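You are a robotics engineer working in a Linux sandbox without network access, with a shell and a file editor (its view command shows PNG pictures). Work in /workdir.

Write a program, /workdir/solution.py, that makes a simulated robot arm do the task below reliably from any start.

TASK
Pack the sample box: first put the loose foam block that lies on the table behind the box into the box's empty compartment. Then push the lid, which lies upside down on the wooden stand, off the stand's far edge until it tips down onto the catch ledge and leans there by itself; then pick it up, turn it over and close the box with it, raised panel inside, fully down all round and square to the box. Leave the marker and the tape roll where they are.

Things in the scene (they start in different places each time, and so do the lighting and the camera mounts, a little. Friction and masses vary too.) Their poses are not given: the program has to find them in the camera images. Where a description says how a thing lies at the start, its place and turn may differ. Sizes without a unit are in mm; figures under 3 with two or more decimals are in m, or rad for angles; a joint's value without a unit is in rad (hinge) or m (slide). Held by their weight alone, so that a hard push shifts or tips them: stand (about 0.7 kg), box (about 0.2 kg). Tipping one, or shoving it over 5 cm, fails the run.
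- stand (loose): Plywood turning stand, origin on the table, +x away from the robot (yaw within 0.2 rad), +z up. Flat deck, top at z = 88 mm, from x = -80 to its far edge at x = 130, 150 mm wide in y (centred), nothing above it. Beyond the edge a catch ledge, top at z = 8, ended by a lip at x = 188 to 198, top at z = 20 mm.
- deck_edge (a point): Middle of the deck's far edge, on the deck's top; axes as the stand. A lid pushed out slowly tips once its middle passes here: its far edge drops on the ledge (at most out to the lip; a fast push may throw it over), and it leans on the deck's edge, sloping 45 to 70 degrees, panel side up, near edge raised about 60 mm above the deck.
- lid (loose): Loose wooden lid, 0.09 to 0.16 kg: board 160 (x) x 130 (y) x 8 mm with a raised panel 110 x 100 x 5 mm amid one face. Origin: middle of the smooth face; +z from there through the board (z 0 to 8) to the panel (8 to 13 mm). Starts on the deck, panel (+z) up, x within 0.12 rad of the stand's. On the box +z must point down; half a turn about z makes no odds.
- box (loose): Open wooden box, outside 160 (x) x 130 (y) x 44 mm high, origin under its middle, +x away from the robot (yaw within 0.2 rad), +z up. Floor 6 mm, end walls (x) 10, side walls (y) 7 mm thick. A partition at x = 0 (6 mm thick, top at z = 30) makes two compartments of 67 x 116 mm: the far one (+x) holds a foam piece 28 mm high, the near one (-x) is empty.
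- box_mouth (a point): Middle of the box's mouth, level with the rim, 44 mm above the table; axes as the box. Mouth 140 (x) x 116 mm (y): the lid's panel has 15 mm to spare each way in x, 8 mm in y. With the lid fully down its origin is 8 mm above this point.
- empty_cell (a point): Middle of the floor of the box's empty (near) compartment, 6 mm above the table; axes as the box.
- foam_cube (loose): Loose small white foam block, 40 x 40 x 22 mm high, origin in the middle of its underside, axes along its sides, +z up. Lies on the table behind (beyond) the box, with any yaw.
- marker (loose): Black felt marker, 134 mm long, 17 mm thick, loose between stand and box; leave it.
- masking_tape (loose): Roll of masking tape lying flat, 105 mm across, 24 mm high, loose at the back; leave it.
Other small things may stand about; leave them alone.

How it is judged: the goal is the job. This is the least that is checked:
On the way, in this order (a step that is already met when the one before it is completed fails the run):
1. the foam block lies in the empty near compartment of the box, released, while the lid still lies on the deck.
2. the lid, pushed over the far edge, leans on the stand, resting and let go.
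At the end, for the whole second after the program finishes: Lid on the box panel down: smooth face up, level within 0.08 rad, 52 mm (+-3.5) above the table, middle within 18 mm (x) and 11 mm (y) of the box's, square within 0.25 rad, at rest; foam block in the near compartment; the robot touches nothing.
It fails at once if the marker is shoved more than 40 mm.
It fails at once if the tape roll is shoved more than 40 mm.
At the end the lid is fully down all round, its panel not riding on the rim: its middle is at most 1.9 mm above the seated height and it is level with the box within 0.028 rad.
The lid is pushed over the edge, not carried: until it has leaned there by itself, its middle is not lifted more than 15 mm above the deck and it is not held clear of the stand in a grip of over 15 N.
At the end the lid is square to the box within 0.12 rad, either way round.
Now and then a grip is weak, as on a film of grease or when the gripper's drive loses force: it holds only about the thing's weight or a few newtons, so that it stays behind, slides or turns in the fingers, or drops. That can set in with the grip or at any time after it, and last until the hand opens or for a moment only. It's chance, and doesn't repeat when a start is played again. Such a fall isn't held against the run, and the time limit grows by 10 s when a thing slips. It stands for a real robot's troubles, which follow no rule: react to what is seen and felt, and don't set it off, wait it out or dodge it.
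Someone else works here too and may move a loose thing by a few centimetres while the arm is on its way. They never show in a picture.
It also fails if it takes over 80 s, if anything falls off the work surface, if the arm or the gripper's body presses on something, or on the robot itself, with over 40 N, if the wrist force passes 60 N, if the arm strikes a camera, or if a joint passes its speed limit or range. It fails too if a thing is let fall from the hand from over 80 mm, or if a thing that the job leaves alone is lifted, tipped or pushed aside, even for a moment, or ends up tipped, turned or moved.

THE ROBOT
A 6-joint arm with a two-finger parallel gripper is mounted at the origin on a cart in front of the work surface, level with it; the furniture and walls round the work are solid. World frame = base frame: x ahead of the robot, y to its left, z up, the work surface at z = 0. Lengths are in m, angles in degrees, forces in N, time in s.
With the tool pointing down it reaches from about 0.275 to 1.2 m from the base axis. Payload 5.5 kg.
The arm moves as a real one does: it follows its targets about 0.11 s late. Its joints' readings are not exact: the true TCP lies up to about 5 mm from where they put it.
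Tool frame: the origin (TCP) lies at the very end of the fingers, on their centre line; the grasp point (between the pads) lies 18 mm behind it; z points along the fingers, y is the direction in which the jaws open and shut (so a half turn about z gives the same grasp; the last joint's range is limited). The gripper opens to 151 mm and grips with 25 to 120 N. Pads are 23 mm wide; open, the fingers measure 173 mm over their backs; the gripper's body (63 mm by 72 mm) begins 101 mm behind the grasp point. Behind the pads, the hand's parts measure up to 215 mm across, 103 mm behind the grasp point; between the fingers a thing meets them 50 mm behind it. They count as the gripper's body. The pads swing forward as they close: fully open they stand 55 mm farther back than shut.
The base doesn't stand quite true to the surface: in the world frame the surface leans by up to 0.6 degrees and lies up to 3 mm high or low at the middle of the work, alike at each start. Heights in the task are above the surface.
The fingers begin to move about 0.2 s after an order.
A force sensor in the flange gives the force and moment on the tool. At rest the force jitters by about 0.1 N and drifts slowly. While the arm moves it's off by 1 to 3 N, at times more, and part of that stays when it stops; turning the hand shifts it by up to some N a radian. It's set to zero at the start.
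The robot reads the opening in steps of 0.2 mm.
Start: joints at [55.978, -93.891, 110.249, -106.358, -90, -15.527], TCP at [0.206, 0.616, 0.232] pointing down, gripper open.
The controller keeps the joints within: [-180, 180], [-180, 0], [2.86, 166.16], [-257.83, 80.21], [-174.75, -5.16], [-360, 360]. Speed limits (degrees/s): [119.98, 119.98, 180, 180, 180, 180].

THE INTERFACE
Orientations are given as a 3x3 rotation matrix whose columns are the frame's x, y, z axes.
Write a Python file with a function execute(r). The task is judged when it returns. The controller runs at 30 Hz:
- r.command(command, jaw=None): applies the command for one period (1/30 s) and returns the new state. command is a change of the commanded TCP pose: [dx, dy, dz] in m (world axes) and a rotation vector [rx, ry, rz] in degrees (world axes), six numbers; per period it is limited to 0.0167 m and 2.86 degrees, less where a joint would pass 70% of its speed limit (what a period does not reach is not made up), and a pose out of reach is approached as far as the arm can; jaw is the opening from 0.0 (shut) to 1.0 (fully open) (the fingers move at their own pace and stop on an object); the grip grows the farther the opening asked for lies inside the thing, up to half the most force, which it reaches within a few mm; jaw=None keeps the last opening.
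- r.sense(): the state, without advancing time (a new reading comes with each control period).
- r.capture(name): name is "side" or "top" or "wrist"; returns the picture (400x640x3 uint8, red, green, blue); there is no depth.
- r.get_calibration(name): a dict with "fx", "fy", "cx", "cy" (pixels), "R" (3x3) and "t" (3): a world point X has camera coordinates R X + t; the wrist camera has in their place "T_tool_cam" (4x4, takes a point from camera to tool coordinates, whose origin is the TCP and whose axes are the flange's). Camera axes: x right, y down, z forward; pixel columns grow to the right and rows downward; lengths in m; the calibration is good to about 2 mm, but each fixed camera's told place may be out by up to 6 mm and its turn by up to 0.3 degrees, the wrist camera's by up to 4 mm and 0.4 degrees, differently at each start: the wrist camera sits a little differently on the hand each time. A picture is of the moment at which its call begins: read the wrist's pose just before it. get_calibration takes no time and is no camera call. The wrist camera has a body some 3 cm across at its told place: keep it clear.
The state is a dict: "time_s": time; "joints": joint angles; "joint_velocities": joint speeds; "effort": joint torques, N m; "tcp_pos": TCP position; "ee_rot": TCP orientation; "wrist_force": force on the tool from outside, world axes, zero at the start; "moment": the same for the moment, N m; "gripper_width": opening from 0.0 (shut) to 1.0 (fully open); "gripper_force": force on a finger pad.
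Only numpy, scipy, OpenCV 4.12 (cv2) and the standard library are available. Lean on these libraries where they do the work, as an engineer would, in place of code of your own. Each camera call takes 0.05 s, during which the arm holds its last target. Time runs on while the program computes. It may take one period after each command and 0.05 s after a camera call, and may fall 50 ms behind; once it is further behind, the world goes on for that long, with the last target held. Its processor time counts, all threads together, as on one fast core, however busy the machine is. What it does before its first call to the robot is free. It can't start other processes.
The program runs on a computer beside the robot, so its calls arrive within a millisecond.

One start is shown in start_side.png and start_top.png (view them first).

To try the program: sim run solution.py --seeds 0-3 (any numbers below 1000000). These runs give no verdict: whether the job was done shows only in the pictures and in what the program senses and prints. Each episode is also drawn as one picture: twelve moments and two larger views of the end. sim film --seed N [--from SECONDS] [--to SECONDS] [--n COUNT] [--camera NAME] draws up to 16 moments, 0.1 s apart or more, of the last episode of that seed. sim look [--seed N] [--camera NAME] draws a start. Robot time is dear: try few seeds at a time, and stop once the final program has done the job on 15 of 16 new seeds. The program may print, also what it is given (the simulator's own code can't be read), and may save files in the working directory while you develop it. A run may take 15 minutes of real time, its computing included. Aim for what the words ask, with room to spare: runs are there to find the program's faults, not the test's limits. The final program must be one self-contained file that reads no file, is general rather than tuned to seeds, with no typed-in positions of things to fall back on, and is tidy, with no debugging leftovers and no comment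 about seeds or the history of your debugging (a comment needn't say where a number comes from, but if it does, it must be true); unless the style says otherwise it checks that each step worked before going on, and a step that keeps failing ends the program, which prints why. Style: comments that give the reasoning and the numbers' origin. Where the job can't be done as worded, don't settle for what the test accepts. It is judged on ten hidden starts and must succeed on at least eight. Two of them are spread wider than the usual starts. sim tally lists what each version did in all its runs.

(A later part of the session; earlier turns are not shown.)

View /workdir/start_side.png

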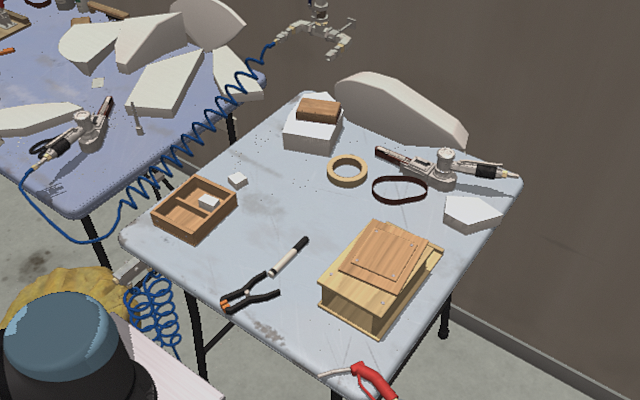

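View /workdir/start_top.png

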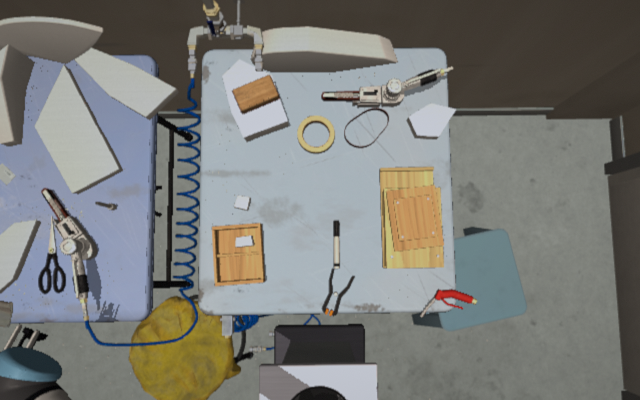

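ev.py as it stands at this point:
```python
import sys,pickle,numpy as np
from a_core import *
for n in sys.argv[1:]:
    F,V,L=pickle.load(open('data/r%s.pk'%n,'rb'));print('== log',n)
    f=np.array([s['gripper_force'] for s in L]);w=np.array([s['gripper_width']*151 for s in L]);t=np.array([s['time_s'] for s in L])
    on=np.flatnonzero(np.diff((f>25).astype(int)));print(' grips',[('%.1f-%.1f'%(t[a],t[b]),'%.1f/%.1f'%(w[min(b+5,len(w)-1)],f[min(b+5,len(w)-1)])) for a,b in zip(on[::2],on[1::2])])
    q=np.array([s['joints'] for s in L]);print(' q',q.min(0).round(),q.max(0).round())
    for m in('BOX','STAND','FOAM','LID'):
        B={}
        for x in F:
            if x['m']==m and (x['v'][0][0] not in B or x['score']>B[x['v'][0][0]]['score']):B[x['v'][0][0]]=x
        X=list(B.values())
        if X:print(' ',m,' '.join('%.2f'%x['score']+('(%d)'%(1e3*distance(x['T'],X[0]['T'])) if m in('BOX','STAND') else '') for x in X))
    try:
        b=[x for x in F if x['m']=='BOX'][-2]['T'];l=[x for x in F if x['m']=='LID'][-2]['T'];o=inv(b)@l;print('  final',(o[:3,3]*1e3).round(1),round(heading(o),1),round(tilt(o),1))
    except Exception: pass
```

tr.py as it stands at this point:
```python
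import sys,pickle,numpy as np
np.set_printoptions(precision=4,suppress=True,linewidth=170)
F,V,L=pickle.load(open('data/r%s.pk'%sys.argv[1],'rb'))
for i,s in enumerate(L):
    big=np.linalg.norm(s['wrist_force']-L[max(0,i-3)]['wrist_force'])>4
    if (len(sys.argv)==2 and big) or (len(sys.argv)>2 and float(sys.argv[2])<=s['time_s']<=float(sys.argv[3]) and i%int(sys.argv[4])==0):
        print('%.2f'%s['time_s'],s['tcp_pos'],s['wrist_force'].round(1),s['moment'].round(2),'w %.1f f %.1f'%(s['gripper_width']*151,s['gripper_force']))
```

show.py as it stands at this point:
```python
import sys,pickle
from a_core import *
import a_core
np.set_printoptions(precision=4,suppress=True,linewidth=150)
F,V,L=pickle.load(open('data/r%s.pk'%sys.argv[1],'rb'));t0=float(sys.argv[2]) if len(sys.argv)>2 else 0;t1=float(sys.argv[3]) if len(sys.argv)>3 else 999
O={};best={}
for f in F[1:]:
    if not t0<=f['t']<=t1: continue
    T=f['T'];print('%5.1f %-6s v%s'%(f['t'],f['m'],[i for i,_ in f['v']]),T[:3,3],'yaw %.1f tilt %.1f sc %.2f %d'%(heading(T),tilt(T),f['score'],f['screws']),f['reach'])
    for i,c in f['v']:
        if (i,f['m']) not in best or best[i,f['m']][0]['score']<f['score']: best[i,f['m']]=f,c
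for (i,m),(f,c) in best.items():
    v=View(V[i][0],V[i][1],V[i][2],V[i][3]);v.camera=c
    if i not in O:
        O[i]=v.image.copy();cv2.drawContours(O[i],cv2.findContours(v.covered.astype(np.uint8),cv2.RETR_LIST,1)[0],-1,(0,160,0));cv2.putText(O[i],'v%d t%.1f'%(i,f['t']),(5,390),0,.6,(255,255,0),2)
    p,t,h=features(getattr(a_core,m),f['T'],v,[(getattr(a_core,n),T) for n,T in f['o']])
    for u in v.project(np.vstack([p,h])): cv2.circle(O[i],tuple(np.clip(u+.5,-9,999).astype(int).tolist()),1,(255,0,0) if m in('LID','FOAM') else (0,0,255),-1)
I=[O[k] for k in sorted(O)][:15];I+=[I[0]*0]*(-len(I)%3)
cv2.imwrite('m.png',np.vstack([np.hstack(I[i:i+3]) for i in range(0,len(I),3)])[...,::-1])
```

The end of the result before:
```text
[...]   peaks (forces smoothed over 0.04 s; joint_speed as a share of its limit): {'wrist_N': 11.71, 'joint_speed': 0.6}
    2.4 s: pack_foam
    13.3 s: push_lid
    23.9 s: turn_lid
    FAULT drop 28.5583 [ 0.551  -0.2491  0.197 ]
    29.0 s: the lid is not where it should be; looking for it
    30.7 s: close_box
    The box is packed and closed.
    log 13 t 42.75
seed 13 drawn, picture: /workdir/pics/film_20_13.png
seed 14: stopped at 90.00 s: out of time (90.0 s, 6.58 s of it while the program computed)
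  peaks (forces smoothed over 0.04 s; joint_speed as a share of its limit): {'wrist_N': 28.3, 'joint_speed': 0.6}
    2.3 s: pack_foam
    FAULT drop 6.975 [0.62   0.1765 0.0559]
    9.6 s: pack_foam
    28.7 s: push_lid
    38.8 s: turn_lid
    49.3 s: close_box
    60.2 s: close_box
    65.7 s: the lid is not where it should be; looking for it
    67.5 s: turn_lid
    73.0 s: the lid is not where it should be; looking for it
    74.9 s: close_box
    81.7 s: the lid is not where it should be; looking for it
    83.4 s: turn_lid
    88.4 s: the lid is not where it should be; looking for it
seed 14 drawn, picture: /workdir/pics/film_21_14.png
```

```bash
cd /workdir; python3 ev.py 11 12 13 14; python3 tr.py 11 28.6 31 8;  python3 show.py 12 29 75; python3 show.py 12 29 60 >/dev/null; cp m.png m2.png;  python3 show.py 14 58 69
```

View /workdir/m.png

View /workdir/m2.png

```text
== log 11
 grips [('6.2-10.3', '38.1/0.9'), ('27.0-34.0', '149.2/0.0'), ('38.9-44.5', '147.8/0.0')]
 q [ -79. -109.   85. -191.  -96. -248.] [ 56. -54. 158. -57. -30. -16.]
  BOX 0.78(0) 0.75(10) 0.77(0) 0.81(0) 0.63(0) 0.75(1)
  STAND 0.89(0) 0.80(1) 0.77(4)
  FOAM 0.70 0.60 0.60 0.68
  LID 0.86 0.88 0.65 0.55 0.50 0.70 0.64 0.71 0.81
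  final [ 0.3 -0.  50.9] -0.0 179.7
== log 12
 grips [('6.2-11.1', '50.9/0.0'), ('27.9-29.2', '137.0/0.1'), ('29.4-36.2', '148.0/0.0'), ('40.8-47.1', '148.3/0.0'), ('52.0-57.5', '147.6/0.0'), ('64.3-68.9', '147.6/0.0')]
 q [ -69. -118.   88. -215.  -91. -226.] [ 56. -55. 159. -61. -42. -16.]
  BOX 0.77(0) 0.80(13) 0.83(1) 0.79(0) 0.73(0) 0.75(4) 0.73(1) 0.79(2)
  STAND 0.88(0) 0.85(1) 0.85(6) 0.91(4) 0.92(4)
  FOAM 0.73 0.55 0.51 0.69
  LID 0.89 0.87 0.75 0.76 0.75 0.78 0.76 0.74 0.72 0.72 0.73 0.74 0.79 0.74 0.71 0.66 0.79
  final [ 0.4 -1.1 48.9] 0.2 179.6
== log 13
 grips [('6.1-9.8', '50.9/0.0'), ('26.5-28.8', '137.0/0.0'), ('35.1-41.0', '147.6/0.0')]
 q [ -65. -116.   96. -212.  -94. -226.] [ 56. -74. 156. -76. -43. -16.]
  BOX 0.67(0) 0.73(7) 0.73(0) 0.65(0) 0.82(5) 0.51(3) 0.71(2)
  STAND 0.83(0) 0.82(0) 0.88(4) 0.83(4) 0.85(1)
  FOAM 0.71 0.56 0.51 0.54
  LID 0.84 0.81 0.75 0.75 0.74 0.65 0.70 0.78
  final [-1.7 -3.2 50.3] 0.0 179.6
28.69 [ 0.5204 -0.2711  0.1934] [ 2.5  2.2 -0.3] [ 0.03  0.43 -0.02] w 128.8 f 101.1
28.96 [ 0.4928 -0.2653  0.1954] [ 5.6  1.4 -1.1] [-0.39 -0.58 -0.03] w 129.9 f 39.8
29.23 [ 0.4682 -0.2598  0.1972] [ 6.   0.  -2.4] [-0.94 -1.42 -0.01] w 129.9 f 36.1
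29.49 [ 0.4597 -0.2579  0.198 ] [ 4.9 -0.3 -2.9] [-1.07 -1.59  0.  ] w 129.9 f 36.1
29.88 [ 0.4602 -0.258   0.1984] [ 4.3  0.9 -2.4] [-0.96 -1.5  -0.02] w 129.9 f 36.1
30.14 [ 0.478  -0.2669  0.1988] [ 4.   0.2 -3.1] [-1.24 -1.56 -0.04] w 129.9 f 36.1
30.41 [ 0.5032 -0.282   0.1864] [ 5.3 -1.3 -3.8] [-1.9  -1.68 -0.04] w 129.9 f 36.1
30.68 [ 0.5104 -0.29    0.1532] [ 2.8 -2.8 -4.9] [-2.43 -1.63  0.04] w 129.9 f 36.1
30.94 [ 0.5121 -0.2926  0.1401] [ 3.7 -2.7 -5.2] [-2.43 -1.53  0.01] w 129.9 f 36.1
 29.6 LID    v[16] [ 0.0227 -0.0488 -0.0002] yaw -150.4 tilt 90.0 sc 0.30 0 0.002
 29.7 LID    v[16] [ 0.0236 -0.0683  0.0015] yaw -54.0 tilt 89.6 sc 0.75 0 0.02
 30.9 LID    v[17] [ 0.0241 -0.0657  0.0015] yaw -58.6 tilt 89.3 sc 0.78 0 0.002
 30.9 LID    v[17] [ 0.0241 -0.0657  0.0015] yaw -58.6 tilt 89.3 sc 0.78 0 0.02
 38.2 STAND  v[18, 19] [ 0.5    -0.234   0.0001] yaw -7.7 tilt 0.3 sc 0.92 0 0.004
 38.3 STAND  v[18, 19] [ 0.5    -0.234   0.0001] yaw -7.7 tilt 0.3 sc 0.92 0 0.06
 38.3 LID    v[18] [ 0.6335 -0.2537  0.0766] yaw -7.9 tilt 57.9 sc 0.76 0 (0.002, 0.04)
 43.4 LID    v[20] [ 0.0249 -0.0516 -0.0001] yaw 29.8 tilt 90.0 sc 0.73 0 0.002
 43.4 LID    v[20] [ 0.0248 -0.0518 -0.0001] yaw 40.2 tilt 90.0 sc 0.74 0 0.02
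 44.8 LID    v[21] [ 0.0251 -0.0514 -0.0001] yaw 51.1 tilt 90.0 sc 0.72 0 0.002
 44.8 LID    v[21] [ 0.0251 -0.0514 -0.0001] yaw 50.6 tilt 90.0 sc 0.72 0 0.02
 48.8 LID    v[22] [ 0.5402 -0.2449  0.1025] yaw -63.9 tilt 179.6 sc 0.72 0 0.004
 48.8 LID    v[22] [ 0.5402 -0.2449  0.1025] yaw -63.9 tilt 179.6 sc 0.72 0 0.06
 49.7 LID    v[23] [ 0.5402 -0.2442  0.1015] yaw -64.0 tilt 179.6 sc 0.72 0 0.004
 49.7 LID    v[23] [ 0.5402 -0.2442  0.1016] yaw -64.0 tilt 179.6 sc 0.73 0 0.06
 54.8 LID    v[24] [ 0.0011 -0.0079 -0.0002] yaw -176.4 tilt 90.0 sc 0.74 0 0.002
 54.8 LID    v[24] [ 0.0011 -0.0079 -0.0002] yaw -173.0 tilt 90.0 sc 0.74 0 0.02
 54.9 BOX    v[25] [0.5103 0.1169 0.0009] yaw -8.6 tilt 0.3 sc 0.73 0 0.004
 54.9 BOX    v[25] [0.5103 0.1169 0.0009] yaw -8.6 tilt 0.3 sc 0.73 0 0.06
 59.1 LID    v[26, 27] [0.5067 0.1118 0.0578] yaw -8.8 tilt 179.4 sc 0.79 0 0.004
 59.1 LID    v[26, 27] [0.5067 0.1118 0.0578] yaw -8.8 tilt 179.4 sc 0.79 0 0.06
 59.1 BOX    v[26, 27] [0.5096 0.1174 0.0014] yaw -8.9 tilt 0.4 sc 0.75 0 0.004
 59.2 BOX    v[26, 27] [0.515  0.1172 0.0008] yaw -8.6 tilt 0.4 sc 0.75 0 0.06
 60.3 LID    v[28] [0.5085 0.1174 0.0536] yaw -9.1 tilt 179.3 sc 0.74 0 0.004
 60.3 LID    v[28] [0.5122 0.1167 0.0524] yaw -9.2 tilt 179.4 sc 0.72 0 0.06
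 60.9 LID    v[29] [0.5086 0.1174 0.0526] yaw -9.1 tilt 179.3 sc 0.71 0 0.004
 60.9 LID    v[29] [0.5086 0.1174 0.0526] yaw -9.1 tilt 179.3 sc 0.71 0 0.06
 66.1 LID    v[30] [-0.0029 -0.0085 -0.0002] yaw -111.3 tilt 90.0 sc 0.65 0 0.002
 66.2 LID    v[30] [-0.0017 -0.0088 -0.0001] yaw -99.2 tilt 90.0 sc 0.66 0 0.02
 66.2 BOX    v[31] [0.51   0.1166 0.0014] yaw -8.7 tilt 0.4 sc 0.73 0 0.004
 66.2 BOX    v[31] [0.51   0.1166 0.0014] yaw -8.7 tilt 0.4 sc 0.73 0 0.06
 70.4 LID    v[32, 33] [0.51   0.1156 0.0515] yaw -8.8 tilt 179.5 sc 0.79 0 0.004
 70.5 LID    v[32, 33] [0.51   0.1156 0.0515] yaw -8.8 tilt 179.5 sc 0.79 0 0.06
 70.5 BOX    v[32, 33] [0.51   0.1167 0.0026] yaw -8.9 tilt 0.3 sc 0.79 0 0.004
 70.5 BOX    v[32, 33] [0.51   0.1167 0.0026] yaw -8.9 tilt 0.3 sc 0.79 0 0.06
Traceback (most recent call last):
  File "/workdir/ev.py", line 4, in <module>
    F,V,L=pickle.load(open('data/r%s.pk'%n,'rb'));print('== log',n)
                      ~~~~^^^^^^^^^^^^^^^^^^^^^^
FileNotFoundError: [Errno 2] No such file or directory: 'data/r14.pk'
Traceback (most recent call last):
  File "/workdir/show.py", line 5, in <module>
    F,V,L=pickle.load(open('data/r%s.pk'%sys.argv[1],'rb'));t0=float(sys.argv[2]) if len(sys.argv)>2 else 0;t1=float(sys.argv[3]) if len(sys.argv)>3 else 999
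                      ~~~~^^^^^^^^^^^^^^^^^^^^^^^^^^^^^^^^
FileNotFoundError: [Errno 2] No such file or directory: 'data/r14.pk'
```

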